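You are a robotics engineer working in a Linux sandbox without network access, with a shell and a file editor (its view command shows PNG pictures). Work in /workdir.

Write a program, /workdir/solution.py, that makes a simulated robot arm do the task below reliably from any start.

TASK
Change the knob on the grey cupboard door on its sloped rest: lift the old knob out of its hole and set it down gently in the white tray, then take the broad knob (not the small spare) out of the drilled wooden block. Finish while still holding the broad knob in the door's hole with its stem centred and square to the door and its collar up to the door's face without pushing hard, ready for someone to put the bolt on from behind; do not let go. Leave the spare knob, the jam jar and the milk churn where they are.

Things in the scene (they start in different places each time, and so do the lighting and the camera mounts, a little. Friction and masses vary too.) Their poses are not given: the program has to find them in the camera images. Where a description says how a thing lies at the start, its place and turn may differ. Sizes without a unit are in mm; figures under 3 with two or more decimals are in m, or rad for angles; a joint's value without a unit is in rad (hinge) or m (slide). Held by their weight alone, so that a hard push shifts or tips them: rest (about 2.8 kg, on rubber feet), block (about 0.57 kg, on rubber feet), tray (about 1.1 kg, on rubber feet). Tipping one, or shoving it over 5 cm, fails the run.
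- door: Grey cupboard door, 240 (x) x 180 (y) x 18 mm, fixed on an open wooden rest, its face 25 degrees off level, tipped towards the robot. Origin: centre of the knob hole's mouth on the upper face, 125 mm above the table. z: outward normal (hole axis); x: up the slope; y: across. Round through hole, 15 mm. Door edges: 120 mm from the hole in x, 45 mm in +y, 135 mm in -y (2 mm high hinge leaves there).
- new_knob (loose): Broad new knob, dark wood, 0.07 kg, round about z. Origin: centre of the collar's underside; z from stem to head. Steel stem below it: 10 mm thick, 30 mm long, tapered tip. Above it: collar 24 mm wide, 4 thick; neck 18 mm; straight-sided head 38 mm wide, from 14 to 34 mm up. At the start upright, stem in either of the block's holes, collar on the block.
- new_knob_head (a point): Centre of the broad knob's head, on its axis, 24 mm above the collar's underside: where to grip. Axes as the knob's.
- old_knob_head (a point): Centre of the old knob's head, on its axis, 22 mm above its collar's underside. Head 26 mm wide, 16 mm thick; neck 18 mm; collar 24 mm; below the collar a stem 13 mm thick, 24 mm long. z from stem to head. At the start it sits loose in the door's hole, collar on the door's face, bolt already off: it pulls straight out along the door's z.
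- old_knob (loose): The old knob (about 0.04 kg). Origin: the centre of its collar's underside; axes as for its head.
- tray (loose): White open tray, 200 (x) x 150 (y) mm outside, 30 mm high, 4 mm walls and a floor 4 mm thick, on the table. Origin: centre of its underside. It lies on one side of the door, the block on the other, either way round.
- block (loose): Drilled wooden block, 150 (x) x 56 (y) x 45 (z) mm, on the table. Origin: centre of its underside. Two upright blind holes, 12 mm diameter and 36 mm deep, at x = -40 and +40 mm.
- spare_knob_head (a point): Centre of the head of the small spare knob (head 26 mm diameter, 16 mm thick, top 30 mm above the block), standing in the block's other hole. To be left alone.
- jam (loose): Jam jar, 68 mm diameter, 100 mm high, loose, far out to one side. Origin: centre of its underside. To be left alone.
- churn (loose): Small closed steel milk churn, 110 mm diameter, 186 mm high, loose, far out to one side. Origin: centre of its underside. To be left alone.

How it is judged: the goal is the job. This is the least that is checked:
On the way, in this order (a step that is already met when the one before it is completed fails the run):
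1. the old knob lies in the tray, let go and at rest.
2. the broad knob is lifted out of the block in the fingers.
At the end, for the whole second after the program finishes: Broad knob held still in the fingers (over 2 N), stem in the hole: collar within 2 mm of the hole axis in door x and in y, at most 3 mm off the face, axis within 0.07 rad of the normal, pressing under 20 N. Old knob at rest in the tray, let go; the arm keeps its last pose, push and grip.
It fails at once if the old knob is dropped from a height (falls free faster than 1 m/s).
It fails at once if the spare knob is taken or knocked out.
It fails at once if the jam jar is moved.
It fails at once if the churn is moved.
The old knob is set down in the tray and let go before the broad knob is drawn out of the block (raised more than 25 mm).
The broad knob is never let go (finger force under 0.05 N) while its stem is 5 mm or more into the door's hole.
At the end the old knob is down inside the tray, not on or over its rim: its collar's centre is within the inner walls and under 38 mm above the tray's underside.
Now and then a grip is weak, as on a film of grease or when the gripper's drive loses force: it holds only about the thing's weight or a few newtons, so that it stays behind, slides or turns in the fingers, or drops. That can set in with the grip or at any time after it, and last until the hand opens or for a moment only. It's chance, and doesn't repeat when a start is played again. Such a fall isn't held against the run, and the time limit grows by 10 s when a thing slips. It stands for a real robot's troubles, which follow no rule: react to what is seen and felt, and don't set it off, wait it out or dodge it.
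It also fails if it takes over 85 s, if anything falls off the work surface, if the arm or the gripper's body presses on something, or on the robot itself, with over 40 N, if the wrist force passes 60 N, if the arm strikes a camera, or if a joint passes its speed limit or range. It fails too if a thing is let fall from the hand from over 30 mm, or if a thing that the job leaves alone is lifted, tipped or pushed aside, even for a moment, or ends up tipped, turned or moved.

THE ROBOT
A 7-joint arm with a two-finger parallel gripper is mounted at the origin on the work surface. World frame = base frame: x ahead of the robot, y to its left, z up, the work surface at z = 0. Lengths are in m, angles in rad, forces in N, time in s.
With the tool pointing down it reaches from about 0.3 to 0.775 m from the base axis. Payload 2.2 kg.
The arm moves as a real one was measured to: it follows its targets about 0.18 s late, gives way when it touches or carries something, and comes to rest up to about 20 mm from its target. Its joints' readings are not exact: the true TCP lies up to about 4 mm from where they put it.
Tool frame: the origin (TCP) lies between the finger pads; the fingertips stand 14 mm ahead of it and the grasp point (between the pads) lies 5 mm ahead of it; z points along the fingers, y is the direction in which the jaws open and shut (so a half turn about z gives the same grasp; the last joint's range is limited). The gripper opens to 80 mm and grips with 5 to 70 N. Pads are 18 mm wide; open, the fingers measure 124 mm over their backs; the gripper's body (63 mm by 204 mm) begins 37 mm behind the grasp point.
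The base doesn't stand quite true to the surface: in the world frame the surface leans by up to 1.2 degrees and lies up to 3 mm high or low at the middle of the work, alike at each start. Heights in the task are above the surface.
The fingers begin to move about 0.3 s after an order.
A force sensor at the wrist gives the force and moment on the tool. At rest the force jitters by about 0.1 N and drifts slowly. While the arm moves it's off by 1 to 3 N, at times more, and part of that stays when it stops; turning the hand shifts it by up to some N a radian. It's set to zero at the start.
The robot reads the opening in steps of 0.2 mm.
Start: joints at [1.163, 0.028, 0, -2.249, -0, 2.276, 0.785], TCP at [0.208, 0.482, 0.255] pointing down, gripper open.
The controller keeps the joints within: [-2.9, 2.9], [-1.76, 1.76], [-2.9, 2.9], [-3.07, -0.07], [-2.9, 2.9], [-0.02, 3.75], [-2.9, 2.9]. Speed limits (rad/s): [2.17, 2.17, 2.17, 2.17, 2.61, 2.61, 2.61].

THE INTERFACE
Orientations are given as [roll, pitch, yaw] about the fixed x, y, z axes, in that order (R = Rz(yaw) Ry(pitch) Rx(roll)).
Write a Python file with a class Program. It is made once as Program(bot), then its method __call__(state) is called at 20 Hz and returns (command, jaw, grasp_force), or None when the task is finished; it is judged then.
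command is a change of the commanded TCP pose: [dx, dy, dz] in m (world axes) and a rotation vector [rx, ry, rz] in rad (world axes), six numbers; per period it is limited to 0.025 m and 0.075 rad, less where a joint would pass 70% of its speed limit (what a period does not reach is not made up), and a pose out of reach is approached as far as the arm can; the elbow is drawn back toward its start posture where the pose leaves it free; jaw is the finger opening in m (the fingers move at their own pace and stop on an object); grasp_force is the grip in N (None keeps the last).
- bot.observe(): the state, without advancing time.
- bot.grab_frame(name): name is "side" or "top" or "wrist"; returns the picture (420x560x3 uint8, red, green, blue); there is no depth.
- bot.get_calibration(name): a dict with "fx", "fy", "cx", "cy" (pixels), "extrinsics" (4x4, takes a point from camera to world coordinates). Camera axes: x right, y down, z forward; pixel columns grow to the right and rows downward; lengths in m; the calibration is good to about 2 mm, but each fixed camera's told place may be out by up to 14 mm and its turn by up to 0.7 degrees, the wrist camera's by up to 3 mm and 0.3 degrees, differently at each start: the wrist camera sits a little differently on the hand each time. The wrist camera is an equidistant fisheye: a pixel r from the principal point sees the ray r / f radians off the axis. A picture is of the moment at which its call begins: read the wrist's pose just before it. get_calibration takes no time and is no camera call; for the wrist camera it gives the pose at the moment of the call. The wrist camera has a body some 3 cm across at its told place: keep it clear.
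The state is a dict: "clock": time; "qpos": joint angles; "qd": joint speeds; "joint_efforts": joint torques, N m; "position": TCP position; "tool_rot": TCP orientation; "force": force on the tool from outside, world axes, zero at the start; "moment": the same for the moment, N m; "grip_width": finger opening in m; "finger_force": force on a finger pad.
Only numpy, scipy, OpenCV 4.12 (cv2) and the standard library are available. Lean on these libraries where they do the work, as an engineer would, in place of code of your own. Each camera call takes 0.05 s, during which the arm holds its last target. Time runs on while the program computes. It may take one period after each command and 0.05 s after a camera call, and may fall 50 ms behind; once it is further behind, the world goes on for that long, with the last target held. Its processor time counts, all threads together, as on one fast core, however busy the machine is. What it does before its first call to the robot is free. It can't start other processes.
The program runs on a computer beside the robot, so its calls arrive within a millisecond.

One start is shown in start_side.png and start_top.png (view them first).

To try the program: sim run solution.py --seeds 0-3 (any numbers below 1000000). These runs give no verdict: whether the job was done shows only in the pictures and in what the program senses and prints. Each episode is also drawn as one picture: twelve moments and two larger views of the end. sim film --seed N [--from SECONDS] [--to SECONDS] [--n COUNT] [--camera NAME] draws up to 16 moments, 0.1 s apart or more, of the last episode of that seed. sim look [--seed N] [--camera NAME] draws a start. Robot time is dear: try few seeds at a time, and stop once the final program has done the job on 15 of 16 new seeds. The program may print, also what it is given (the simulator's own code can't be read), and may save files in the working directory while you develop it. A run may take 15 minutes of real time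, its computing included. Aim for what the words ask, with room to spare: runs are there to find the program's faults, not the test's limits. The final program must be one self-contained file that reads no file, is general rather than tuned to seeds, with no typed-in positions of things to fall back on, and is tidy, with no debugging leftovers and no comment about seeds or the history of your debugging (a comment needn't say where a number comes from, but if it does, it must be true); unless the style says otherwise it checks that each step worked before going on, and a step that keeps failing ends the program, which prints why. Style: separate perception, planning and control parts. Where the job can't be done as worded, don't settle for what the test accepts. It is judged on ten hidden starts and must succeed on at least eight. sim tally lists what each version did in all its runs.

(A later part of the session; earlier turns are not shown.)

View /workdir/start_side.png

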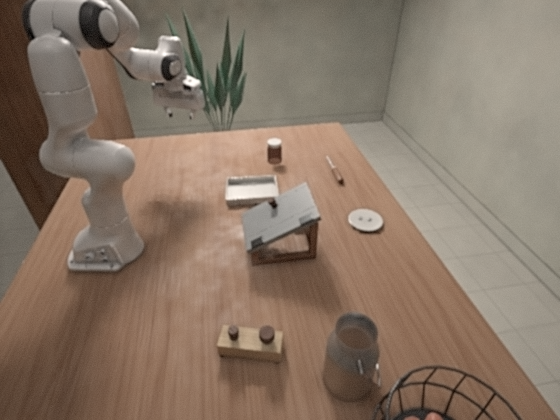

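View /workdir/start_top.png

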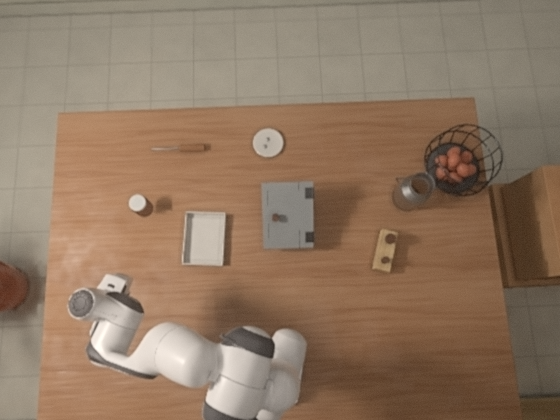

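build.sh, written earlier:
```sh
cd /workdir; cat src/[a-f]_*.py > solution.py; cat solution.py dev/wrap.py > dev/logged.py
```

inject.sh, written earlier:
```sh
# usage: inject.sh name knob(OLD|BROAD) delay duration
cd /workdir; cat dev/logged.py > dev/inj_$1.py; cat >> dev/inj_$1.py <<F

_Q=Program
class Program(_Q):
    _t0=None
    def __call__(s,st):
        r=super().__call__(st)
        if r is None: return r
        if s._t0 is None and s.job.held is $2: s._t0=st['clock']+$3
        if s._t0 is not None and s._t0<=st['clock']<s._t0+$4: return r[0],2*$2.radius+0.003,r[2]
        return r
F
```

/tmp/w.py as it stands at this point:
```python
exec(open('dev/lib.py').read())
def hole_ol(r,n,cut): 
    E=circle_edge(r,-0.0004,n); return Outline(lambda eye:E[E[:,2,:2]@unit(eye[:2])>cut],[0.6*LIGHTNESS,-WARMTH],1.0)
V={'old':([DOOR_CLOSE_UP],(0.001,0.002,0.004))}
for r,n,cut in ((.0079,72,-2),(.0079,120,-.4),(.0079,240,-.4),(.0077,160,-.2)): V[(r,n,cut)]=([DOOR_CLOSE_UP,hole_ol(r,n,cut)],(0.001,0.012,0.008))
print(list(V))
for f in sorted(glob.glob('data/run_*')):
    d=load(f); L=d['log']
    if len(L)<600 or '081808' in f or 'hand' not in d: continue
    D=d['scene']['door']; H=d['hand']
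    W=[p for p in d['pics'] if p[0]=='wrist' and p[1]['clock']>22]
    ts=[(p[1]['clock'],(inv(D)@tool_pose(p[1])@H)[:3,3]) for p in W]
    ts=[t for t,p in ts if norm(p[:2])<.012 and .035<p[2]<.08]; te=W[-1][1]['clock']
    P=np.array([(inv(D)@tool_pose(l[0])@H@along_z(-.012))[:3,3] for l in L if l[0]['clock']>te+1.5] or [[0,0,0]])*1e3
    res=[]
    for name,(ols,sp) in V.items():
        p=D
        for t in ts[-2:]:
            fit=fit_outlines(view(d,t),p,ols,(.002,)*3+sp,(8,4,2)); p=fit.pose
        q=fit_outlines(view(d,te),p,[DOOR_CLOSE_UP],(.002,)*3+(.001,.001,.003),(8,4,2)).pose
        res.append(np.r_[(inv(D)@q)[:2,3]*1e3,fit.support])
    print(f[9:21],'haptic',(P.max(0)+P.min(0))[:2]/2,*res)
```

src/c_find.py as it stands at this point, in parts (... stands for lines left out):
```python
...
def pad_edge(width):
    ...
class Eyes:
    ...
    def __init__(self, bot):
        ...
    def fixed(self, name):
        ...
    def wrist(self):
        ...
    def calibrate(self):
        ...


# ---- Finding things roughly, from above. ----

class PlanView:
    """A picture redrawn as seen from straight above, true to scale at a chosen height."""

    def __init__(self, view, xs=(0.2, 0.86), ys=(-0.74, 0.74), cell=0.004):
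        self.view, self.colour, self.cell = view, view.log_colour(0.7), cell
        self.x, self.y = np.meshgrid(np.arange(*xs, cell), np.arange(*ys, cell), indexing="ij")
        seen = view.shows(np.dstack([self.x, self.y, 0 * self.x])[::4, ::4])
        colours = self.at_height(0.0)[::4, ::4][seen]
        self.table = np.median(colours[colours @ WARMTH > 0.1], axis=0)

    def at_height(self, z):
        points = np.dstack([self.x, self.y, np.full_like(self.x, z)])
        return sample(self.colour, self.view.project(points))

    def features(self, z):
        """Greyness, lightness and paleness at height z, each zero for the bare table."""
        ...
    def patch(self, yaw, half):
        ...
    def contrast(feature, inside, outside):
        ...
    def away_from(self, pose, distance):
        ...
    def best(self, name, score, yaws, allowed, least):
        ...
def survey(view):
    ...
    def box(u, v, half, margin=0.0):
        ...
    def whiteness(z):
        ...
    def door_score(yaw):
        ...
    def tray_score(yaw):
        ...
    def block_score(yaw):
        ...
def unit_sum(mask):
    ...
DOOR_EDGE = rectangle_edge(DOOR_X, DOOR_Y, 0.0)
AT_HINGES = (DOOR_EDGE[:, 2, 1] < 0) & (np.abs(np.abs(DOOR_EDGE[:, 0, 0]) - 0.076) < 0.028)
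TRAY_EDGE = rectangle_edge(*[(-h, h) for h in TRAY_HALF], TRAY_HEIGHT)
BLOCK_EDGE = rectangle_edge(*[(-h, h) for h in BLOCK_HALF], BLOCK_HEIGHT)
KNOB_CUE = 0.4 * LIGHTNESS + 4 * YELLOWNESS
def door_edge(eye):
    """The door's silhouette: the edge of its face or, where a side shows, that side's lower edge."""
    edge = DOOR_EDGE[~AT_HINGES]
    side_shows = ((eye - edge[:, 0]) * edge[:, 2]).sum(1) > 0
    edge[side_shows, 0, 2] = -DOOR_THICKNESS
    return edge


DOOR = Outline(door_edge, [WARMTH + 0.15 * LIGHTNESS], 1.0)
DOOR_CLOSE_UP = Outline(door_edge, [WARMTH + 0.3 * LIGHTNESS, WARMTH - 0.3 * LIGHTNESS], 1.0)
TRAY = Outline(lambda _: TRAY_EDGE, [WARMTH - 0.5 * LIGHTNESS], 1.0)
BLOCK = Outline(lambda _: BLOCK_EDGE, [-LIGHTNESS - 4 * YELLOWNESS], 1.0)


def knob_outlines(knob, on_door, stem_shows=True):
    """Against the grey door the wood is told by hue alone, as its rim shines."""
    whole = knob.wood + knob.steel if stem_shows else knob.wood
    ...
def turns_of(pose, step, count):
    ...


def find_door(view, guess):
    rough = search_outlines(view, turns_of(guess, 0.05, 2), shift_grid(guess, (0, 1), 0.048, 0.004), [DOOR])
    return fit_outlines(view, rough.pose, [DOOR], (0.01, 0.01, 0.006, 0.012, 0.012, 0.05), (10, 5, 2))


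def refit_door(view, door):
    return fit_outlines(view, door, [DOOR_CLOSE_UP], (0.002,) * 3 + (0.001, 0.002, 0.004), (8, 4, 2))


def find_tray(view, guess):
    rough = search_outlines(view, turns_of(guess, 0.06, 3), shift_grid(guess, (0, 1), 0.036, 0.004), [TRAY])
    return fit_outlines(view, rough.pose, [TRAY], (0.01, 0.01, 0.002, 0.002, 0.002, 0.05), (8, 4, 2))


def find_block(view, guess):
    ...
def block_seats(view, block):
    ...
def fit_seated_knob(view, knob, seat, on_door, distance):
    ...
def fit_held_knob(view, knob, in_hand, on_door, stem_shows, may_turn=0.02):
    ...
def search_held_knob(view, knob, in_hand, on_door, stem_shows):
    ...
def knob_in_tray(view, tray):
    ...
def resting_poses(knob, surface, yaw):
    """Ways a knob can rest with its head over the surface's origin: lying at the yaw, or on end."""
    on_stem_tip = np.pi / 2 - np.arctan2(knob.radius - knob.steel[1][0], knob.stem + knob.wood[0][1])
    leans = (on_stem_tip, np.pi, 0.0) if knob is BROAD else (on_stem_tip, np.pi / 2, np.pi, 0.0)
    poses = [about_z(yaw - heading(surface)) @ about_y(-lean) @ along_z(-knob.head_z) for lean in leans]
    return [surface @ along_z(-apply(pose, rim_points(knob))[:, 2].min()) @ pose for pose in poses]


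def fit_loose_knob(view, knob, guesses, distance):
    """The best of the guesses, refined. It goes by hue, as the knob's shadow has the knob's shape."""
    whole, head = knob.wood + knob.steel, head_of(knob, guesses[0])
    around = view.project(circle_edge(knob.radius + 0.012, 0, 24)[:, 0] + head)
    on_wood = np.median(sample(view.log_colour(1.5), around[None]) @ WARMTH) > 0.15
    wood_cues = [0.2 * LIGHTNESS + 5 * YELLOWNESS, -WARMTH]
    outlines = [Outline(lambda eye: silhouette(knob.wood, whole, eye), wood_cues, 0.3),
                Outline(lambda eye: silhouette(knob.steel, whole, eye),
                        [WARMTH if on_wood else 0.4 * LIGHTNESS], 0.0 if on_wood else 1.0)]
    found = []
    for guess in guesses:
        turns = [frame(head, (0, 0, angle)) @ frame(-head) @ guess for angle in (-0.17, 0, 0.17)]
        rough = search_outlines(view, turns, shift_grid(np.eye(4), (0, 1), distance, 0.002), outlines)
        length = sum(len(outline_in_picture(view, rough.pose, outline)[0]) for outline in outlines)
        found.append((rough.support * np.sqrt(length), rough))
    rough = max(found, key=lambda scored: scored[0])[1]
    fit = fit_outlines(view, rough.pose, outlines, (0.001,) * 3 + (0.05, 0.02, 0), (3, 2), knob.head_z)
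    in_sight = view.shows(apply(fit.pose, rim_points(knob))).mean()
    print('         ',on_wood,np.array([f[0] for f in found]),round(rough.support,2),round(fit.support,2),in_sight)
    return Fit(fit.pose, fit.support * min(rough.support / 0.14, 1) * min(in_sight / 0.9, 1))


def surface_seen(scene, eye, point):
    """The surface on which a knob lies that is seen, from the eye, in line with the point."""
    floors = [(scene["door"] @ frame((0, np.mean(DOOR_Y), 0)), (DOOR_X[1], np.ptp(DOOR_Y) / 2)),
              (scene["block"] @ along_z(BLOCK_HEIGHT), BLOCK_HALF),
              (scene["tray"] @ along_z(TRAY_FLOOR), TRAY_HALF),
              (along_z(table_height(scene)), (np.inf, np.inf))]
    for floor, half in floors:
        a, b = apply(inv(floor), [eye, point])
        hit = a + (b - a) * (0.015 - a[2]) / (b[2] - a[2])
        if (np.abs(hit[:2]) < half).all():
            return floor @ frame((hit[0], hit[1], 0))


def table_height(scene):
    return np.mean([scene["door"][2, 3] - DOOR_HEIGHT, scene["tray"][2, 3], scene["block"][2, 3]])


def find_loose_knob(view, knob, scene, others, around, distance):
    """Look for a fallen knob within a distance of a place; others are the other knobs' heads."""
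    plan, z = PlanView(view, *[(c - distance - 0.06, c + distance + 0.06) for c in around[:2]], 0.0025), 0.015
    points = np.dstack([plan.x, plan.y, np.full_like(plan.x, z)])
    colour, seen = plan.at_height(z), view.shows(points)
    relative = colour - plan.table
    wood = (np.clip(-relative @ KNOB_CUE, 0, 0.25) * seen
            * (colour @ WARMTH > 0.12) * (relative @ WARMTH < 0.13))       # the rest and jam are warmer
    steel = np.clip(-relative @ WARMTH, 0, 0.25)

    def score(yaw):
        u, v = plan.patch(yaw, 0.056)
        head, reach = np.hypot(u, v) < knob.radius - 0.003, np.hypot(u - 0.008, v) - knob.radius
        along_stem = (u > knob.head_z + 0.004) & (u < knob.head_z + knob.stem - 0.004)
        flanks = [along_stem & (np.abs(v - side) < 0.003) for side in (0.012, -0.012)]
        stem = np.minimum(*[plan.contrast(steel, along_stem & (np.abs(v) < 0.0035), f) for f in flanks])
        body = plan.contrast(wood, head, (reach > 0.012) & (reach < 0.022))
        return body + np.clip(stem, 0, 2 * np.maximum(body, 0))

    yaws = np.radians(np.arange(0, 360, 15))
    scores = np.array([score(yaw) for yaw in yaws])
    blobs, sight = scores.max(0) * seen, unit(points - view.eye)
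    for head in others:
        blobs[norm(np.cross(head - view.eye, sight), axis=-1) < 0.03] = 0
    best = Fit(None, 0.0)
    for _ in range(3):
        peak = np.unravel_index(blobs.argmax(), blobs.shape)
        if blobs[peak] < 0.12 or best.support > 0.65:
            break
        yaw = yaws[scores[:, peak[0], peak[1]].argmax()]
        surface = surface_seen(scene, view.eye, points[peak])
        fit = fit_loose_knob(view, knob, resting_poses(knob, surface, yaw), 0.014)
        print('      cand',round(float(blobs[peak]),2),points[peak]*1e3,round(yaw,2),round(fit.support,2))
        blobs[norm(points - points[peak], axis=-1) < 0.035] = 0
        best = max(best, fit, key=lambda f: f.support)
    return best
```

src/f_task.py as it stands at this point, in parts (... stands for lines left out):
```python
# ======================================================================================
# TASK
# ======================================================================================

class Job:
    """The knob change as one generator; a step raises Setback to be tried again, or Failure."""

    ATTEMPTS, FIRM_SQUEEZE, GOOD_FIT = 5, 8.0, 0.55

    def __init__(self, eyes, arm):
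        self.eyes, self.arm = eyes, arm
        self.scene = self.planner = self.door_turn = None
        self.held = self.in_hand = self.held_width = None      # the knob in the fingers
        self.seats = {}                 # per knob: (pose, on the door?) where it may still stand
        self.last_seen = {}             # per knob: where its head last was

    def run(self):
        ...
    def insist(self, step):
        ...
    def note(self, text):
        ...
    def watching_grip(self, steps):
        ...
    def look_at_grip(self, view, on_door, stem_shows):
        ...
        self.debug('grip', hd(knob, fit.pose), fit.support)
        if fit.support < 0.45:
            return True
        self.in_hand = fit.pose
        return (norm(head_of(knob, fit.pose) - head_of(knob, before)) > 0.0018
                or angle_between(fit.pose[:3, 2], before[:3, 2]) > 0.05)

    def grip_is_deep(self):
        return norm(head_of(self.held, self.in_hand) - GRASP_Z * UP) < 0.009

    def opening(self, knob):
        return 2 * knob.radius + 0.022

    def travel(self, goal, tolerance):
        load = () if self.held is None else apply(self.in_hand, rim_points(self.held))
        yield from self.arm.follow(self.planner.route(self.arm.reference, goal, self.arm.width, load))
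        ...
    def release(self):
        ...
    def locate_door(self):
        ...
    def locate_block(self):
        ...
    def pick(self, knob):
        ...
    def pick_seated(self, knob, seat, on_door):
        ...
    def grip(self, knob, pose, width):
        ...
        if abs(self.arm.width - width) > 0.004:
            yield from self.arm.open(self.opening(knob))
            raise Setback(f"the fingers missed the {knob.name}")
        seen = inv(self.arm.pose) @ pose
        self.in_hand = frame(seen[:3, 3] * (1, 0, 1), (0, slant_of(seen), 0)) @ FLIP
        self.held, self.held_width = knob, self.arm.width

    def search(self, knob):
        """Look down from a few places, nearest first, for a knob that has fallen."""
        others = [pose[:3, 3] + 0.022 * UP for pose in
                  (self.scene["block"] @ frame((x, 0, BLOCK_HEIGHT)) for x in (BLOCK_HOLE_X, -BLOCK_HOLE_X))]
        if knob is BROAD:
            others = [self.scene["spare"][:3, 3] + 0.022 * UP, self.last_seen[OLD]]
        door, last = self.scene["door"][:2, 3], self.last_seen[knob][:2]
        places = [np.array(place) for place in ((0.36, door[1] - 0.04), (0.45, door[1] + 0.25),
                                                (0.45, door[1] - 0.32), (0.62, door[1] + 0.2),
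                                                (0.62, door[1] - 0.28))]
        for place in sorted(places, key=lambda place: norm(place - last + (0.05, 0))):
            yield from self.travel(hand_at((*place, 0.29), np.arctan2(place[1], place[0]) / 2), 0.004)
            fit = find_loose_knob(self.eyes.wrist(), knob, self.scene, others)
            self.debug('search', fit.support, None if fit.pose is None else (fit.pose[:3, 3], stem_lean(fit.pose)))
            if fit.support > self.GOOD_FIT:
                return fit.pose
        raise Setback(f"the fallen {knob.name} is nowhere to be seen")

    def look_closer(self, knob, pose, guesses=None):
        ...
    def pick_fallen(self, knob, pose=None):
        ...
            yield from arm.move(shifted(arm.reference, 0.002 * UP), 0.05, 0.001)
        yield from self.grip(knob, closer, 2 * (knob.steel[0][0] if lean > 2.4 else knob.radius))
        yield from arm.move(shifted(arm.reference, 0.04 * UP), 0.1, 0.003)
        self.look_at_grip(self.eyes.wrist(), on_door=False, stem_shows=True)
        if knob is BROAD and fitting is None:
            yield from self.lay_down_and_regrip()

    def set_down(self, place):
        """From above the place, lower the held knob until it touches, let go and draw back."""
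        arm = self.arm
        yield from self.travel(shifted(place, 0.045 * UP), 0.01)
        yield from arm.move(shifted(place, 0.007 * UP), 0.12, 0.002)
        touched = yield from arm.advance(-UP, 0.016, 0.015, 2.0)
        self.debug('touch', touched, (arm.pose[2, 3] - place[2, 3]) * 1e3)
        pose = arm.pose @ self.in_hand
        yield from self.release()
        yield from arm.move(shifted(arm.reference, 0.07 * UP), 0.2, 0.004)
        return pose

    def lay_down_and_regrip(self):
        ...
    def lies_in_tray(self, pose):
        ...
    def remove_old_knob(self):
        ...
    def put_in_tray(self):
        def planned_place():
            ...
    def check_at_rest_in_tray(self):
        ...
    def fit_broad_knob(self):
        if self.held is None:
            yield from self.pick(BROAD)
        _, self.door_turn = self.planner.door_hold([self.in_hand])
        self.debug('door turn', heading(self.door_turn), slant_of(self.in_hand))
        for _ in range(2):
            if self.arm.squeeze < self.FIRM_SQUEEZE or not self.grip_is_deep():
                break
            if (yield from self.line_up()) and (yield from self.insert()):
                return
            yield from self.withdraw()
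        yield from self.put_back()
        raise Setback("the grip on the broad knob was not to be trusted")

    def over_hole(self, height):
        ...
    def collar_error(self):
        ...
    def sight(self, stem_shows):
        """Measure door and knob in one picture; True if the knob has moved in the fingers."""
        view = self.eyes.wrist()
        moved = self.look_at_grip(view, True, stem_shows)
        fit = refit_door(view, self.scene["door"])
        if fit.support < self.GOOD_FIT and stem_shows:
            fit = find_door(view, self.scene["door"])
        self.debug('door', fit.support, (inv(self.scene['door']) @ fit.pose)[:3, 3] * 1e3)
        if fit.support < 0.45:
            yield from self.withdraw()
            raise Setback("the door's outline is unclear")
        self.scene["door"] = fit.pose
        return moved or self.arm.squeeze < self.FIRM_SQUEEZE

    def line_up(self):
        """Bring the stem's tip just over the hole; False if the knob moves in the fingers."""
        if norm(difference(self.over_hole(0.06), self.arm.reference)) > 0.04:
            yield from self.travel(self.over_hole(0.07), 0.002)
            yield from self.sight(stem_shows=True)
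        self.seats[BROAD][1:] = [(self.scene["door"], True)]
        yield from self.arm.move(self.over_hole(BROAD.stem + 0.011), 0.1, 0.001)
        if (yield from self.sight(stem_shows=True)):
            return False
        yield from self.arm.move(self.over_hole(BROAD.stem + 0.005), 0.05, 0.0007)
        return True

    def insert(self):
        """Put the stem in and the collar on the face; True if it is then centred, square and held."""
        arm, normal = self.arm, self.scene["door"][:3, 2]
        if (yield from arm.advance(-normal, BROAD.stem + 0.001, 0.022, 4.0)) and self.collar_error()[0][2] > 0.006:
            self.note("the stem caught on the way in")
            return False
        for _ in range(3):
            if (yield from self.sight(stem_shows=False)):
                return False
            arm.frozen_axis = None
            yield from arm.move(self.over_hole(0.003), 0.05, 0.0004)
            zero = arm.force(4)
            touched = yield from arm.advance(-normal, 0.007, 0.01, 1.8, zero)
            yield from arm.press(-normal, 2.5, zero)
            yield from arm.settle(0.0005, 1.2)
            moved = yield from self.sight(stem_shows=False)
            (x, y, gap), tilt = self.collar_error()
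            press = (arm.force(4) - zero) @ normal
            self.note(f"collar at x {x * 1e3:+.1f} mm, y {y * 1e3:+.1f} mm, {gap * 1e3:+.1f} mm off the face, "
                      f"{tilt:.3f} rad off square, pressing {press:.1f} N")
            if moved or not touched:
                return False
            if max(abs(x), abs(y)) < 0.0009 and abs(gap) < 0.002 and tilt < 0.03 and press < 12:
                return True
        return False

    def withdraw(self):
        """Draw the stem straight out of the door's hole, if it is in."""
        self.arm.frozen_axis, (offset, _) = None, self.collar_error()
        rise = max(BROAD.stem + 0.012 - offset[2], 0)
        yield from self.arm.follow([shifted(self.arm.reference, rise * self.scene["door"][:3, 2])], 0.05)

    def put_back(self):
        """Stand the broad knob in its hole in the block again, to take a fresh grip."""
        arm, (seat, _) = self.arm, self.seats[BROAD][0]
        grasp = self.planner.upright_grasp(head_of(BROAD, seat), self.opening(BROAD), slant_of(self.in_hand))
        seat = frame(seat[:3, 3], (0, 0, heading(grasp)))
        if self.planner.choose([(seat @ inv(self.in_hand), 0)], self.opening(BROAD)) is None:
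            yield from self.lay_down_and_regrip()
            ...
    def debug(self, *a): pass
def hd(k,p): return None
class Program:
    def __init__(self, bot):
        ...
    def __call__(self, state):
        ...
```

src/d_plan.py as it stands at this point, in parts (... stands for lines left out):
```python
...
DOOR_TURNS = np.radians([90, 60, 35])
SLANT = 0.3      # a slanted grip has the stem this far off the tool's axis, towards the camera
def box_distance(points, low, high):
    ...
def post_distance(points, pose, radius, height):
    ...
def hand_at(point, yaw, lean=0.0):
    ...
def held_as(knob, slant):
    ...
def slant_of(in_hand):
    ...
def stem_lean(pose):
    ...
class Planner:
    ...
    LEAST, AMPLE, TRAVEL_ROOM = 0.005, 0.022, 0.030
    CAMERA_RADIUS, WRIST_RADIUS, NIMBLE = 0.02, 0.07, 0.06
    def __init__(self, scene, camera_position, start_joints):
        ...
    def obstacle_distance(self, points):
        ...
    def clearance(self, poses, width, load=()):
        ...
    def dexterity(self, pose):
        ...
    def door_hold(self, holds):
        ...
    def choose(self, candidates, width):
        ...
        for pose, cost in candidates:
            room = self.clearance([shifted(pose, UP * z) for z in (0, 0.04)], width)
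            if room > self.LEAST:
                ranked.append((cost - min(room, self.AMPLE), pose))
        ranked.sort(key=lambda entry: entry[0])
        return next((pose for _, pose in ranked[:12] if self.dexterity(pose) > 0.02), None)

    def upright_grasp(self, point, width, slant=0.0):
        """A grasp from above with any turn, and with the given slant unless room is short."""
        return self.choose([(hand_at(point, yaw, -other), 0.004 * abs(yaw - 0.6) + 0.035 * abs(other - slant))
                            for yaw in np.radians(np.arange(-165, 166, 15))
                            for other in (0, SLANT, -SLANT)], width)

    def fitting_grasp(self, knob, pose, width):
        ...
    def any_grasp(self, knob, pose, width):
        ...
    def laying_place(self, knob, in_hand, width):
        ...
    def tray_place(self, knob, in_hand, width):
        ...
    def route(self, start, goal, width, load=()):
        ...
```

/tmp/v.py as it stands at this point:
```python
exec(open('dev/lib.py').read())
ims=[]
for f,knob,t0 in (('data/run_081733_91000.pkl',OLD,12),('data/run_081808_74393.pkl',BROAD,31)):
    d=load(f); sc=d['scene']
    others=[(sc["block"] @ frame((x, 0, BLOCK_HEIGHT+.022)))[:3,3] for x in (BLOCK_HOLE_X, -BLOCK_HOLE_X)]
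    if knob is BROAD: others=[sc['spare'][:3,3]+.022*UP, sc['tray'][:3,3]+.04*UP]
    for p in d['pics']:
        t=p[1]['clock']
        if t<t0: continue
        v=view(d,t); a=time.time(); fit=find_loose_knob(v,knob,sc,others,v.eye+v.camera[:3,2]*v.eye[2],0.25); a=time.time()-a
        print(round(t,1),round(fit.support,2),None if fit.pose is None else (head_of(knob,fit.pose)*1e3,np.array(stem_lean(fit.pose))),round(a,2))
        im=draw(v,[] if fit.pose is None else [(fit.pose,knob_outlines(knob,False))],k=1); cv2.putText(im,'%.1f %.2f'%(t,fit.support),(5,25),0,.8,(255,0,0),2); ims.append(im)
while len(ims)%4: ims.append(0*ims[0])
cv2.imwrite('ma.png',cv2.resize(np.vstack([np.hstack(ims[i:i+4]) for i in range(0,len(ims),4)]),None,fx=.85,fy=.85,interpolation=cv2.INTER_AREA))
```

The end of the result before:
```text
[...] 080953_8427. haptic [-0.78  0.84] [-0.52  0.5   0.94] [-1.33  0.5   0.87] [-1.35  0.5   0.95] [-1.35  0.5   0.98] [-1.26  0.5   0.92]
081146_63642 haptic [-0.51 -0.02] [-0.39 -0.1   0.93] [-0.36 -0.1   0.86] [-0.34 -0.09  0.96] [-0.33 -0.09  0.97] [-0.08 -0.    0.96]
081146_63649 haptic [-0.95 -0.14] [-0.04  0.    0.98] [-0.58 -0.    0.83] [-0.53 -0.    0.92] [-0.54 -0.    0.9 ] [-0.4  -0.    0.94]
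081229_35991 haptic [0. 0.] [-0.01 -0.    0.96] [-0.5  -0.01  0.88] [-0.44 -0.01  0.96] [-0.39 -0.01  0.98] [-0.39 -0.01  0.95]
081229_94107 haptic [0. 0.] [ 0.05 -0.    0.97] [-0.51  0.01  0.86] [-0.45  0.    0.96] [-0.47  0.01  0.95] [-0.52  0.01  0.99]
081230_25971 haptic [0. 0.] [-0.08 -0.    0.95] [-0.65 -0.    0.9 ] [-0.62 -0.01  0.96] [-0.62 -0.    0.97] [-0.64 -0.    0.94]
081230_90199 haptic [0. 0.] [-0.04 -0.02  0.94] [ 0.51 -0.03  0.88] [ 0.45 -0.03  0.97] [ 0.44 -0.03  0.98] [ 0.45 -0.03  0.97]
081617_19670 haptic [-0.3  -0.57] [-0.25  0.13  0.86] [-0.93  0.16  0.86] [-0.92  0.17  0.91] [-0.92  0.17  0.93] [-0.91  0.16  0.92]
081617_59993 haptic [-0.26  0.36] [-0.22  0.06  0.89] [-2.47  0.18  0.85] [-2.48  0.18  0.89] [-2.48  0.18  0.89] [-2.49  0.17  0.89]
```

```bash
cd /workdir && cat > /tmp/w.py <<'E'
exec(open('dev/lib.py').read())
for f in ('data/run_081230_25971.pkl','data/run_081617_59993.pkl'):
    d=load(f); prev=None; print(f)
    for l in d['log']:
        st=l[0]; k=(round(st['finger_force']),round(st['grip_width']*1e3,1),l[4])
        if l[4]==0 and st['finger_force']>0 and k!=prev or (prev and prev[2]!=k[2]): print('  ',round(st['clock'],2),k,np.array(st['position'])*1e3)
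        prev=k
E
python3 /tmp/w.py
```

```text
data/run_081230_25971.pkl
   0.44 (0, 80.6, 0.048) [208.   481.45 252.08]
   7.19 (0, 47.9, 0.0) [583.66 -80.8  145.98]
   7.79 (0, 27.2, 0.0) [583.89 -80.92 145.5 ]
   7.84 (40, 25.2, 0.0) [584.28 -80.89 146.03]
   10.39 (30, 25.2, 0.0) [ 556.21 -150.06  195.12]
   10.44 (6, 25.7, 0.0) [ 554.18 -163.42  195.67]
   10.49 (3, 25.9, 0.0) [ 552.16 -177.59  196.02]
   10.54 (40, 25.2, 0.0) [ 550.06 -192.41  196.15]
   14.24 (40, 25.2, 0.048) [ 519.65 -374.89   57.11]
   16.09 (0, 47.9, 0.06) [ 520.7  -375.61  125.14]
   24.84 (0, 59.9, 0.0) [558.16 344.12  69.31]
   25.49 (40, 37.2, 0.0) [558.73 344.2   69.15]
   27.69 (20, 37.5, 0.0) [559.19 344.37 115.72]
   27.74 (17, 37.7, 0.0) [559.27 344.43 120.11]
   27.79 (16, 37.7, 0.0) [559.29 344.45 125.76]
data/run_081617_59993.pkl
   0.42 (0, 80.6, 0.048) [207.99 481.45 252.08]
   7.53 (0, 47.9, 0.0) [449.64 -67.1  146.02]
   8.18 (40, 25.2, 0.0) [449.6  -67.38 146.03]
   15.53 (40, 25.2, 0.048) [ 521.67 -372.08   54.23]
   17.68 (0, 47.9, 0.06) [ 522.27 -371.29  124.79]
   25.18 (0, 59.9, 0.0) [325.45 275.01  70.88]
   25.82 (40, 37.5, 0.0) [325.43 275.33  70.8 ]
   26.07 (9, 37.7, 0.0) [325.51 275.19  70.72]
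   27.23 (9, 37.7, 0.06) [325.25 275.37  72.56]
   31.12 (0, 59.9, 0.0) [325.71 276.11  70.92]
   31.77 (40, 37.5, 0.0) [326.06 276.15  70.62]
   32.02 (6, 37.9, 0.0) [326.19 275.74  70.53]
   32.42 (6, 37.7, 0.0) [325.87 275.56  76.66]
   32.98 (6, 37.9, 0.0) [325.2  275.37  75.37]
   33.17 (6, 37.9, 0.06) [324.91 275.4   71.79]
   37.62 (0, 59.9, 0.0) [325.79 275.71  70.69]
   38.27 (40, 37.5, 0.0) [325.56 276.02  70.73]
```

```bash
cd /workdir && python3 - <<'E'
s=open('src/c_find.py').read()
def sub(a,b,new,s): 
    i=s.index(a); j=s.index(b,i) if b else len(s); return s[:i]+new+s[j:]
s=sub('    def __init__(self, view, xs=','    def at_height','''    def __init__(self, view, xs=(0.2, 0.86), ys=(-0.74, 0.74), cell=0.004):
        self.view, self.colour, self.cell = view, view.log_colour(0.7), cell
        self.x, self.y = np.meshgrid(np.arange(*xs, cell), np.arange(*ys, cell), indexing="ij")
        table = np.mgrid[0.2:0.86:0.016, -0.74:0.74:0.016, 0:1].reshape(3, -1).T
        colours = sample(self.colour, view.project(table[view.shows(table)])[None])[0]
        self.table = np.median(colours[colours @ WARMTH > 0.1], axis=0)

''',s)
s=sub('DOOR = Outline(','TRAY = Outline','''def hole_edge(eye):
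    """The near side and flanks of the hole's chamfered mouth; its far side hardly shows."""
    edge = circle_edge(0.0079, -0.0004, 120)
    return edge[edge[:, 2, :2] @ unit(eye[:2]) > -0.4]


HOLE = Outline(hole_edge, [0.6 * LIGHTNESS, -WARMTH], 1.0)
DOOR = Outline(door_edge, [WARMTH + 0.15 * LIGHTNESS], 1.0)
DOOR_CLOSE_UP = Outline(door_edge, [WARMTH + 0.3 * LIGHTNESS, WARMTH - 0.3 * LIGHTNESS], 1.0)
''',s)
s=sub('def refit_door','def find_tray','''def refit_door(view, door, hole_shows):
    """Close up, the edges alone place the hole only if the door's pitch is known.

    So the pitch is fitted while the hole shows between them, and kept once the knob hides it.
    """
    outlines, pitch, yaw = ([DOOR_CLOSE_UP, HOLE], 0.012, 0.008) if hole_shows else ([DOOR_CLOSE_UP], 0.001, 0.003)
    return fit_outlines(view, door, outlines, (0.002, 0.002, 0.002, 0.001, pitch, yaw), (8, 4, 2))


''',s)
s=sub('def fit_loose_knob','def surface_seen','''def fit_loose_knob(view, knob, guesses, surface):
    """The best of the guesses, refined. It goes by hue, as the knob's shadow has the knob's shape."""
    whole, head = knob.wood + knob.steel, head_of(knob, guesses[0])
    around = view.project(circle_edge(knob.radius + 0.012, 0, 24)[:, 0] + head)
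    on_wood = np.median(sample(view.log_colour(1.5), around[None]) @ WARMTH) > 0.15
    steel_cue, steel_light = (WARMTH, 0.0) if on_wood else (0.4 * LIGHTNESS, 1.0)
    outlines = [Outline(lambda eye: silhouette(knob.wood, whole, eye),
                        [0.2 * LIGHTNESS + 5 * YELLOWNESS, -WARMTH], 0.3),
                Outline(lambda eye: silhouette(knob.steel, whole, eye), [steel_cue], steel_light)]
    found, shifts = [], shift_grid(surface, (0, 1), 0.015, 0.0015)
    for guess in guesses:
        on_end = abs(guess[:3, 2] @ surface[:3, 2]) > 0.9
        angles = [0] if on_end else np.arange(-2, 3) * 0.12 if on_wood else np.arange(24) * np.pi / 12
        turns = [frame(head, angle * surface[:3, 2]) @ frame(-head) @ guess for angle in angles]
        rough = search_outlines(view, turns, shifts, outlines)
        length = sum(len(outline_in_picture(view, rough.pose, outline)[0]) for outline in outlines)
        found.append((rough.support * np.sqrt(length), rough))
    rough = max(found, key=lambda scored: scored[0])[1]
    fit = fit_outlines(view, rough.pose, outlines, (0.0015,) * 3 + (0.05, 0.02, 0), (3, 2), knob.head_z)
    return Fit(fit.pose, fit.support * min(rough.support / 0.12, 1))


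''',s)
s=sub('def find_loose_knob',None,'''def find_loose_knob(view, knob, scene, ignored, around, distance):
    """Look for a fallen knob within a distance of a point, but not in line with the ignored points."""
    plan = PlanView(view, *[(c - distance - 0.05, c + distance + 0.05) for c in around[:2]], 0.003)
    points = np.dstack([plan.x, plan.y, np.full_like(plan.x, around[2])])
    colour, seen = plan.at_height(around[2]), view.shows(points)
    relative = colour - plan.table
    wood = (np.clip(-relative @ KNOB_CUE, 0, 0.25) * seen
            * (colour @ WARMTH > 0.12) * (relative @ WARMTH < 0.13))       # the rest and jam are warmer
    steel = np.clip(-relative @ WARMTH, 0, 0.25)

    def score(yaw):
        u, v = plan.patch(yaw, 0.054)
        head, reach = np.hypot(u, v) < knob.radius - 0.003, np.hypot(u - 0.008, v) - knob.radius
        along_stem = (u > knob.head_z + 0.004) & (u < knob.head_z + knob.stem - 0.004)
        flanks = [along_stem & (np.abs(v - side) < 0.003) for side in (0.012, -0.012)]
        stem = np.minimum(*[plan.contrast(steel, along_stem & (np.abs(v) < 0.0035), f) for f in flanks])
        body = plan.contrast(wood, head, (reach > 0.012) & (reach < 0.022))
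        return body + np.clip(stem, 0, 2 * np.maximum(body, 0))

    yaws = np.radians(np.arange(0, 360, 18))
    scores = np.array([score(yaw) for yaw in yaws])
    blobs, sight = scores.max(0) * (seen & ~plan.away_from(frame(around), distance)), unit(points - view.eye)
    for point in ignored:
        blobs[norm(np.cross(point - view.eye, sight), axis=-1) < 0.03] = 0
    best = Fit(None, 0.0)
    for _ in range(3):
        i, j = np.unravel_index(blobs.argmax(), blobs.shape)
        if blobs[i, j] < 0.08 or best.support > 0.55:
            break
        surface = surface_seen(scene, view.eye, points[i, j])
        fit = fit_loose_knob(view, knob, resting_poses(knob, surface, yaws[scores[:, i, j].argmax()]), surface)
        in_sight = view.shows(apply(fit.pose, rim_points(knob))).mean()
        best = max(best, Fit(fit.pose, fit.support * in_sight), key=lambda f: f.support)
        blobs[norm(points - points[i, j], axis=-1) < 0.035] = 0
    return best


''',s)
open('src/c_find.py','w').write(s)

s=open('src/f_task.py').read()
s=s.replace('''    ATTEMPTS, FIRM_SQUEEZE, GOOD_FIT = 5, 8.0, 0.55
''','''    ATTEMPTS, GOOD_FIT, FAIR_FIT = 5, 0.55, 0.45
    FIRM_SQUEEZE, LEAST_SQUEEZE = 0.7 * Arm.GRIP_FORCE, 10.0      # to lift a knob; to go on to the door
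''')
s=s.replace('''        self.last_seen = {}             # per knob: where its head last was
''','''        self.last_seen = {}             # per knob: where its head last was
        self.decoys = []                # places that looked like a fallen knob only from afar
''')
s=s.replace('< 0.45:','< self.FAIR_FIT:')
s=sub('    def grip_is_deep','    def opening','''    def grip_will_do(self):
        """Whether the held knob is gripped well enough to go into the door."""
        return (self.arm.squeeze > self.LEAST_SQUEEZE and -0.35 < slant_of(self.in_hand) < 0.85
                and norm(head_of(self.held, self.in_hand) - GRASP_Z * UP) < 0.009)

''',s)
s=sub('    def search(self','    def set_down','''    def look_for(self, knob, around, distance):
        """Take a picture and find a fallen knob in it, leaving out the knobs that should be there."""
        if knob is BROAD:
            others = [head_of(OLD, self.scene["spare"]), self.last_seen[OLD]]
        else:
            others = [apply(self.scene["block"], (x, 0, BLOCK_HEIGHT + OLD.head_z))
                      for x in (BLOCK_HOLE_X, -BLOCK_HOLE_X)]
        fit = find_loose_knob(self.eyes.wrist(), knob, self.scene, others + self.decoys, around, distance)
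        self.debug('look for', fit.support, None if fit.pose is None else (head_of(knob, fit.pose) * 1e3, np.array(stem_lean(fit.pose))))
        return fit

    def search(self, knob):
        """Look down from one place after another for a fallen knob, and return the likeliest pose."""
        best = Fit(None, 0.0)
        for lookout in self.planner.lookouts(self.last_seen[knob]):
            yield from self.travel(lookout, 0.004)
            fit = self.look_for(knob, np.r_[lookout[:2, 3], 0.015], 0.3)
            best = max(best, fit, key=lambda f: f.support)
            if best.support > self.FAIR_FIT:
                break
        if best.support < 0.25:
            self.decoys.clear()
            raise Setback(f"the fallen {knob.name} is nowhere to be seen")
        return best.pose

    def inspect_fallen(self, knob, pose):
        """Go closer, and find the knob's pose once it has stopped rolling."""
        head = head_of(knob, pose)
        yield from self.travel(self.planner.close_look(head, self.opening(knob)), 0.003)
        for _ in range(6):
            fit = self.look_for(knob, head, 0.06)
            if fit.support < 0.35:
                self.decoys.append(head)
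                raise Setback(f"the fallen {knob.name} is not where it seemed")
            before, head = head, head_of(knob, fit.pose)
            self.last_seen[knob] = head
            if norm(head - before) < 0.004:
                break
            yield
        return fit.pose

    def pick_fallen(self, knob, pose=None):
        arm, planner, width = self.arm, self.planner, self.opening(knob)
        if pose is None:
            pose = yield from self.search(knob)
        pose = yield from self.inspect_fallen(knob, pose)
        if knob is OLD and self.lies_in_tray(pose):
            return
        lean = stem_lean(pose)[0]
        if lean < 0.6:
            grasp = fitting = planner.upright_grasp(head_of(knob, pose), width)
        else:
            fitting = planner.fitting_grasp(knob, pose, width) if knob is BROAD else None
            grasp = planner.any_grasp(knob, pose, width) if fitting is None else fitting
        if grasp is None:
            raise Failure(f"the fallen {knob.name} lies where the hand can't get at it")
        yield from self.travel(shifted(grasp, 0.04 * UP), 0.002)
        view = self.eyes.wrist()
        fit = fit_loose_knob(view, knob, [pose], surface_seen(self.scene, view.eye, head_of(knob, pose)))
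        self.debug('over it', fit.support, (head_of(knob, fit.pose) - head_of(knob, pose)) * 1e3, fitting is not None, grasp[:3, 2])
        if fit.support < 0.3:
            raise Setback(f"the fallen {knob.name} has rolled on")
        grasp = shifted(grasp, (head_of(knob, fit.pose) - head_of(knob, pose)) * (1, 1, 0))
        yield from arm.move(shifted(grasp, 0.01 * UP), 0.1, 0.001)
        if (yield from arm.advance(-UP, 0.01, 0.025, 3.0)):
            yield from arm.move(shifted(arm.reference, 0.002 * UP), 0.05, 0.001)
        yield from self.grip(knob, fit.pose, 2 * (knob.steel[0][0] if lean > 2.4 else knob.radius))
        yield from arm.move(shifted(arm.reference, 0.04 * UP), 0.1, 0.003)
        self.look_at_grip(self.eyes.wrist(), on_door=False, stem_shows=True)
        if knob is BROAD and fitting is None:
            yield from self.lay_down_and_regrip()

''',s)
s=s.replace('''            if self.arm.squeeze < self.FIRM_SQUEEZE or not self.grip_is_deep():
''','''            if not self.grip_will_do():
''')
s=s.replace('''        fit = refit_door(view, self.scene["door"])
        if fit.support < self.GOOD_FIT and stem_shows:
            fit = find_door(view, self.scene["door"])
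''','''        fit = refit_door(view, self.scene["door"], hole_shows=stem_shows)
        if fit.support < self.GOOD_FIT and stem_shows:
            fit = refit_door(view, find_door(view, self.scene["door"]).pose, hole_shows=True)
''')
s=s.replace("        return moved or self.arm.squeeze < self.FIRM_SQUEEZE\n","        return moved\n")
s=s.replace('''False if the knob moves in the fingers."""
        if norm(difference(self.over_hole(0.06)''','''False if the grip is giving way."""
        if norm(difference(self.over_hole(0.06)''')
s=s.replace('''            yield from self.sight(stem_shows=True)
        self.seats''','''            yield from self.sight(stem_shows=True)
            if not self.grip_will_do():
                return False
        self.seats''')
s=s.replace('''        if (yield from self.sight(stem_shows=True)):
            return False
''','''        if (yield from self.sight(stem_shows=True)) or not self.grip_will_do():
            return False
''')
s=sub('    def insert(self)','    def withdraw','''    def insert(self):
        """Put the stem in and the collar on the face; True if it is then centred, square and held.

        A knob that slides in the fingers is measured afresh and kept in, as a pull could lose it.
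        """
        arm, normal = self.arm, self.scene["door"][:3, 2]
        stopped = yield from arm.advance(-normal, BROAD.stem + 0.001, 0.022, 4.0)
        if stopped and self.collar_error()[0][2] > 0.012:
            self.note("the stem caught on the way in")
            return False
        for _ in range(3):
            yield from self.sight(stem_shows=False)
            arm.frozen_axis = None
            yield from arm.move(self.over_hole(0.003), 0.05, 0.0004)
            zero = arm.force(4)
            touched = yield from arm.advance(-normal, 0.006, 0.008, 1.8, zero)
            if touched:
                yield from arm.press(-normal, 2.5, zero)
            yield from arm.settle(0.0005, 1.2)
            slid = sliding = yield from self.sight(stem_shows=False)
            if slid:
                yield from arm.wait(0.4)
                sliding = yield from self.sight(stem_shows=False)
            (x, y, gap), tilt = self.collar_error()
            press = (arm.force(4) - zero) @ normal
            self.note(f"collar at x {x * 1e3:+.1f} mm, y {y * 1e3:+.1f} mm, "
                      f"{gap * 1e3:+.1f} mm off the face, {tilt:.3f} rad off square, "
                      f"pressing {press:.1f} N, squeezed with {arm.squeeze:.0f} N")
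            seated = (touched or slid) and not sliding and abs(gap) < 0.002 and press < 12
            if seated and max(abs(x), abs(y)) < 0.0009 and tilt < 0.03 and arm.squeeze > 3:
                return True
        return False

''',s)
open('src/f_task.py','w').write(s)

s=open('src/d_plan.py').read()
s=s.replace('''    def upright_grasp(''','''    def lookouts(self, last_seen):
        """Tool poses from which to look for a fallen knob: over where it was lost, then round the door."""
        y, first = self.scene["door"][1, 3], last_seen[:2] + (0.02, 0)
        places = [(0.36, y - 0.04), (0.42, y + 0.25), (0.42, y - 0.32), (0.66, y + 0.18), (0.66, y - 0.27)]
        places = [first] + sorted(np.array(places), key=lambda place: norm(place - first))
        places = [unit(place) * np.clip(norm(place), 0.36, 0.68) for place in places]
        return [hand_at((*place, 0.29), np.arctan2(place[1], place[0]) / 2) for place in places]

    def close_look(self, point, width):
        """A tool pose that has the camera nearly over the point, as low as there is room."""
        yaw = np.arctan2(point[1], point[0]) / 2
        pose = hand_at(point + 0.1 * UP, yaw) @ frame((-0.05, 0, 0))
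        pose[:2, 3] = unit(pose[:2, 3]) * np.clip(norm(pose[:2, 3]), 0.33, 0.72)
        while self.clearance([pose], width) < self.AMPLE:
            pose = shifted(pose, 0.02 * UP)
        return pose

    def upright_grasp(''',1)
open('src/d_plan.py','w').write(s)
E
sh build.sh; sed -i 's/v.eye+v.camera\[:3,2\]\*v.eye\[2\],0.25/np.r_[v.tool[:2,3],.015],0.3/' /tmp/v.py; python3 /tmp/v.py; ls dev pics | head -80
```

```text
12.6 0.42 (array([671.86, 244.41,  11.48]), array([ 1.56, -0.02])) 0.64
15.1 0.68 (array([671.83, 253.77,  11.9 ]), array([ 1.39, -0.1 ])) 0.5
16.9 0.42 (array([671.5 , 244.52,  11.34]), array([ 1.56, -0.02])) 0.68
19.0 0.63 (array([671.89, 254.42,  11.02]), array([ 1.39, -0.1 ])) 0.47
20.9 0.42 (array([575.76, 134.15,  15.03]), array([ 1.39, -1.79])) 0.62
22.9 0.72 (array([671.93, 253.12,  12.11]), array([ 1.38, -0.04])) 0.47
24.8 0.38 (array([671.8 , 244.32,  11.81]), array([ 1.56, -0.01])) 0.68
27.5 0.58 (array([822.37, 227.89,   7.73]), array([ 3.06, -2.78])) 0.56
32.0 0.19 (array([430.9 ,   9.3 ,   7.73]), array([ 3.14, -2.33])) 0.6
34.2 0.93 (array([555.57, 146.95,  15.22]), array([1.21, 1.29])) 0.39
35.8 0.18 (array([430.07,  12.05,   7.77]), array([3.14, 0.01])) 0.57
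38.5 0.62 (array([548.8 , 147.8 ,  18.62]), array([1.27, 1.29])) 0.43
41.0 0.2 (array([ 525.82, -152.96,   18.94]), array([ 1.26, -1.37])) 0.59
43.8 0.59 (array([548.92, 147.19,  18.25]), array([1.28, 1.28])) 0.44
46.3 0.19 (array([433.11,   5.47,   7.73]), array([ 3.14, -1.1 ])) 0.59
48.7 0.55 (array([551.48, 145.59,  19.92]), array([1.25, 1.27])) 0.51
50.9 0.68 (array([553.09, 149.31,  18.54]), array([1.25, 1.28])) 0.38
54.4 0.28 (array([673.88, -51.52,  17.52]), array([1.27, 2.92])) 0.54
56.7 0.25 (array([667.33,  46.14,  18.57]), array([1.25, 0.98])) 0.56
dev:
coarse.py
feat.py
haptic.py
ident.py
ident2.py
ident3.py
ident4.py
inj_a.py
inj_b.py
inject.sh
kin.py
lib.py
logged.py
logged_h.py
model.py
pics.py
probe0.py
probe1.py
sing.py
t1.py
t2.py
t3.py
t4.py
t5.py
t6.py
t7.py
t8.py
t9.py
tune.py
tune2.py
tune3.py
wrap.py

pics:
film_12_10.png
film_12_25.png
film_12_26.png
film_12_34.png
film_14_11.png
film_14_34.png
film_15_13.png
film_16_14.png
film_2_1.png
film_3_1.png
film_6_2.png
film_6_3.png
film_6_4.png
film_8_5.png
film_8_6.png
look_1.png
look_10.png
look_11.png
look_12.png
look_13.png
look_14.png
look_15.png
look_16.png
look_17.png
look_18.png
look_19.png
look_2.png
look_20.png
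look_21.png
look_22.png
look_23.png
look_24.png
look_25.png
look_26.png
look_27.png
look_28.png
look_29.png
look_3.png
look_30.png
look_31.png
look_32.png
look_33.png
look_34.png
look_35.png
look_36.png
```

```bash
cd /workdir && python3 - <<'E'
s=open('src/c_find.py').read()
s=s.replace('''    blobs, sight = scores.max(0) * (seen & ~plan.away_from(frame(around), distance)), unit(points - view.eye)
''','''    allowed = seen & ~plan.away_from(frame(around), distance) & ~plan.away_from(np.eye(4), 0.8)
    blobs, sight = scores.max(0) * allowed, unit(points - view.eye)
''')
open('src/c_find.py','w').write(s)
s=open('dev/haptic.py').read()
s=s.replace("res=[]\n","res=[];yield from arm.wait(.3);z=arm.force(6)\n").replace(".008,2.0)",".008,2.0,z)")
open('dev/haptic.py','w').write(s)
E
sh build.sh; sh dev/inject.sh a OLD 2.3 0.5; sh dev/inject.sh b BROAD 2.6 0.5
cat dev/logged_h.py > dev/inj_w.py; cat >> dev/inj_w.py <<'F'

_Q=Program
class Program(_Q):
    _t0=None;_done=False
    def __call__(s,st):
        r=super().__call__(st)
        if r is None: return r
        if s._t0 is None and s.job.held is BROAD: s._t0=st['clock']+2.6
        if s._t0 is not None and r[1]>0: s._done=True
        if s._t0 is not None and s._t0<=st['clock'] and not s._done: return r[0],r[1],6.0
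        return r
F
(sim run dev/inj_a.py --seeds 13 > /tmp/a.txt 2>&1 &  sim run dev/inj_b.py --seeds 14 > /tmp/b.txt 2>&1 & sim run dev/inj_w.py --seeds 15 > /tmp/w.txt 2>&1 & sim run dev/logged_h.py --seeds 11 > /tmp/h.txt 2>&1 & wait); tail -n 100 /tmp/a.txt /tmp/b.txt /tmp/w.txt /tmp/h.txt
```

```text
==> /tmp/a.txt <==
seed 13: ran (16.71 s, 1.16 s of it while the program computed)
  peaks (forces smoothed over 0.04 s; joint_speed as a share of its limit): {'wrist_N': 1.19, 'joint_speed': 0.35}
  printed:
    /workdir/data/run_082808_1367.pkl
       3.4 door 1.0 [ -2.16 -13.75  -3.82 -14.23  -0.75 -91.35]
       4.9 seated 0.886 [-2.56  3.61 -1.85] 1.375 0.026
       6.5 at grasp 0.962 [-0.03 -0.38 27.04]
       7.3 gripped 0.025 39.996
       7.3 grip [ 0.4 -0.3 -1.2  0.3 -0.4] 1.0
       7.8 grip [ 0.7 -0.4 -1.5  0.3 -0.3] 1.0
       8.8 grip [ 0.3 -0.3 -1.2  1.1 12.8] 0.945
    10.5 s: the old knob slipped out of the fingers; trying again
       12.6 look for 0.741 (array([595.47, 272.93,  13.95]), array([ 1.39, -2.83]))
       14.7 look for 0.546 (array([593.51, 280.95,  13.54]), array([ 1.37, -2.79]))
       15.1 look for 0.538 (array([593.86, 279.69,  12.64]), array([ 1.38, -2.83]))
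    15.1 s: stopped, because the fallen old knob lies where the hand can't get at it
seed 13 drawn, picture: /workdir/pics/film_17_13.png
1 run

==> /tmp/b.txt <==
seed 14: ran (39.47 s, 1.57 s of it while the program computed)
  peaks (forces smoothed over 0.04 s; joint_speed as a share of its limit): {'wrist_N': 3.05, 'joint_speed': 0.72}
  printed:
    /workdir/data/run_082808_18043.pkl
       3.5 door 1.0 [  7.78 -18.02  -3.25 -10.45   5.55 -90.35]
       4.8 seated 0.922 [-0.7   3.92 -0.56] 1.795 0.026
       6.8 at grasp 0.963 [-0.07 -0.2  27.04]
       7.6 gripped 0.025 39.999
       7.6 grip [ 0.6 -0.1 -0.5 -0.2  0.5] 0.942
       8.2 grip [ 1.  -0.2 -0.8 -0.1  0.7] 0.986
       9.2 grip [ 0.4 -0.2 -0.4  0.8 16.7] 0.872
       11.4 tray 0.945 [-10.44   0.33   0.4   -1.54   0.22  23.49]
       11.4 grip [ 1.2 -0.1 -1.2  0.9  7. ] 0.923
       14.2 touch True -0.078
       15.8 in tray [ 0.45 -0.27  0.03]
       16.1 in tray [ 0.45 -0.27  0.03]
       16.4 in tray [ 0.45 -0.27  0.03]
       19.7 block 1.0 [  8.8    3.78  -4.     0.03  -0.23 -59.94]
       21.4 seated 0.8 [-3.13  3.93 -0.4 ] 0.524 0.042
       22.9 at grasp 0.684 [-0.24 -1.1  29.43]
       23.3 at grasp 0.752 [-0.34 -0.3  28.92]
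       24.1 gripped 0.037 39.937
       24.1 grip [ 0.   0.1 -0.7 -0.2 -0. ] 0.878
       24.7 grip [ 0.   0.1 -0.7 -0.7  0.1] 0.905
       25.9 grip [  0.3   0.1  -0.8  -1.3 -10.8] 0.802
       25.9 door turn 1.571 -0.011
    27.7 s: the broad knob slipped out of the fingers; trying again
       31.4 look for 0.174 (array([534.29, 367.97,  17.98]), array([1.26, 0.96]))
       33.3 look for 0.137 (array([430.19,  12.27,   7.74]), array([ 3.14, -1.37]))
       35.9 look for 0.97 (array([548.95, 118.7 ,   7.89]), array([3.08, 1.22]))
       38.0 look for 0.683 (array([548.52, 118.69,   7.18]), array([ 3.1 , -0.08]))
    38.0 s: stopped, because the fallen broad knob lies where the hand can't get at it
seed 14 drawn, picture: /workdir/pics/film_18_14.png
1 run

==> /tmp/w.txt <==
seed 15: ran (56.78 s, 0.23 s of it while the program computed)
  peaks (forces smoothed over 0.04 s; joint_speed as a share of its limit): {'wrist_N': 3.19, 'joint_speed': 0.44}
  printed:
    /workdir/data/run_082808_4638.pkl
       3.5 door 1.0 [  9.34 -13.11  -2.94 -16.91   5.38 -33.47]
       5.0 seated 0.949 [-2.45  5.33 -2.17] 1.223 0.026
       6.6 at grasp 0.991 [ 0.54 -0.39 26.66]
       7.4 gripped 0.025 40.0
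       7.4 grip [ 1.  -0.3 -1.6  0.2 -0. ] 1.0
       7.9 grip [ 1.2 -0.3 -1.7  0.1  0.1] 1.0
       8.9 grip [ 1.1 -0.3 -1.7  0.1  7.9] 0.933
       11.3 tray 0.866 [-11.31   1.23   1.29   0.03   2.31  18.2 ]
       11.3 grip [ 1.5 -0.2 -2.1  0.9  2.3] 1.0
       14.0 touch True 0.114
       15.5 in tray [ 0.39 -0.29  0.03]
       15.8 in tray [ 0.39 -0.29  0.03]
       16.1 in tray [ 0.39 -0.29  0.03]
       16.4 in tray [ 0.39 -0.29  0.03]
       19.6 block 0.951 [-0.93  0.63 -2.79 -0.   -0.02 31.33]
       21.3 seated 0.963 [-2.22  2.88 -0.21] 0.524 0.037
       22.9 at grasp 0.863 [ 0.09 -0.89 28.9 ]
       23.7 gripped 0.037 39.982
       23.7 grip [ 0.  -0.  -0.9 -0.3 -1.6] 0.986
       24.3 grip [ 0.1 -0.1 -1.  -0.6 -2.1] 1.0
       25.5 grip [  0.1  -0.1  -0.9  -2.2 -14.9] 1.0
       25.5 door turn 1.571 -0.015
       27.8 grip [ -0.4  -0.2  -0.2  -1.8 -13.7] 0.932
       27.8 door 0.9 [-2.64  5.14  0.7 ]
       30.2 grip [  0.1  -0.   -0.5  -2.4 -16.8] 1.0
    33.8 s: the grip on the broad knob was not to be trusted; trying again
       34.7 seated 0.991 [ 0.39 -0.55 -0.01] 0.524 0.037
       36.3 at grasp 0.839 [ 0.43 -0.58 29.13]
       37.1 gripped 0.037 39.975
       37.1 grip [ 0.3 -0.  -0.3 -0.4 -0.5] 0.96
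       37.6 grip [ 0.5 -0.1 -0.5 -0.8 -1.1] 0.986
       38.8 grip [  0.5  -0.   -0.4  -2.4 -11.3] 0.971
       38.8 door turn 1.571 -0.011
       41.1 grip [  0.   -0.2   0.   -2.5 -12.4] 0.931
       41.1 door 0.914 [-0.01 -0.12  0.15]
       42.1 grip [  0.1  -0.3   0.2  -3.1 -13.4] 0.882
       42.1 door 0.933 [-0.26  0.49  0.27]
       44.6 grip [ -0.1  -0.3   0.3  -3.  -13.8] 1.0
       44.6 door 0.979 [-0.71  0.51  0.61]
       47.7 grip [ -0.2  -0.3   0.4  -3.  -14.3] 1.0
       47.7 door 0.979 [-0.08 -0.09  0.05]
    47.7 s: collar at x +0.4 mm, y +0.2 mm, +0.1 mm off the face, 0.001 rad off square, pressing 2.4 N, squeezed with 40 N
       47.7 mount [ 81.11   0.83 -76.61] [ 82.69  -2.14 -77.94]
       55.5 HAPTIC [ 2.43 -3.16  2.62 -3.34] true axis at [-0.36 -0.36]
    55.5 s: the broad knob is held in the door, ready for its bolt
seed 15 drawn, picture: /workdir/pics/film_20_15.png
1 run

==> /tmp/h.txt <==
seed 11: ran (45.9 s, 0.4 s of it while the program computed)
  peaks (forces smoothed over 0.04 s; joint_speed as a share of its limit): {'wrist_N': 3.85, 'joint_speed': 0.62}
  printed:
    /workdir/data/run_082808_67707.pkl
       3.3 door 0.938 [ 20.66  -5.12  -0.94 -17.01   3.55 -43.35]
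       4.7 seated 1.0 [-2.42  3.76 -1.76] 1.082 0.02
       6.3 at grasp 0.951 [ 6.21 -0.92 26.16]
       7.5 at grasp 0.959 [ 6.12 -0.13 25.44]
       8.3 gripped 0.025 39.994
       8.3 grip [  0.2  -0.   -0.9  -0.3 299.4] 1.0
       8.9 grip [  0.5  -0.   -1.2  -0.4 299.7] 1.0
       9.9 grip [  0.3  -0.   -1.2  -0.8 306.8] 0.892
       12.5 tray 0.892 [ -3.25  -3.67   1.57  -2.55  -0.26 -19.02]
       12.5 grip [  0.8  -0.1  -1.3  -0.6 288. ] 0.82
       15.5 touch True -1.316
       17.1 in tray [ 0.52 -0.39  0.03]
       17.4 in tray [ 0.52 -0.39  0.03]
       17.7 in tray [ 0.52 -0.39  0.03]
       21.6 block 1.0 [ 4.11  3.31 -2.72 -0.08 -0.19 60.35]
       23.1 seated 0.883 [-1.83  1.12 -0.27] 0.262 0.026
       24.6 at grasp 0.801 [ 7.39 -1.69 28.18]
       25.1 at grasp 0.809 [ 6.62 -0.29 28.07]
       25.9 gripped 0.037 39.875
       25.9 grip [ -0.4   0.2  -0.1  -1.1 299.5] 0.835
       26.4 grip [ -0.3   0.2  -0.2  -2.2 299.7] 0.725
       27.6 grip [ -0.3   0.4   0.   -7.1 282.2] 0.855
       27.6 door turn 1.571 0.282
       30.0 grip [ -0.6   0.2   0.3  -9.8 272.7] 0.848
       30.0 door 0.917 [-1.55  4.34  0.98]
       30.9 grip [ -0.5   0.1   0.1 -10.4 271.8] 0.847
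       30.9 door 0.847 [-1.34  0.5   0.64]
       33.4 grip [ -0.6  -0.    0.5 -11.2 272. ] 0.966
       33.4 door 0.708 [-1.62  0.1  -0.22]
       36.8 grip [ -0.8   0.    0.6 -12.  271.8] 0.966
       36.8 door 0.868 [-0.26  0.06  0.2 ]
    36.8 s: collar at x +0.6 mm, y -0.3 mm, -0.2 mm off the face, 0.002 rad off square, pressing 2.0 N, squeezed with 40 N
       36.8 mount [ 84.26  -2.4  -79.05] [ 82.69  -2.15 -77.93]
       44.6 HAPTIC [ 3.06 -2.18  1.57 -4.31] true axis at [ 0.44 -1.37]
    44.6 s: the broad knob is held in the door, ready for its bolt
seed 11 drawn, picture: /workdir/pics/film_19_11.png
1 run
```

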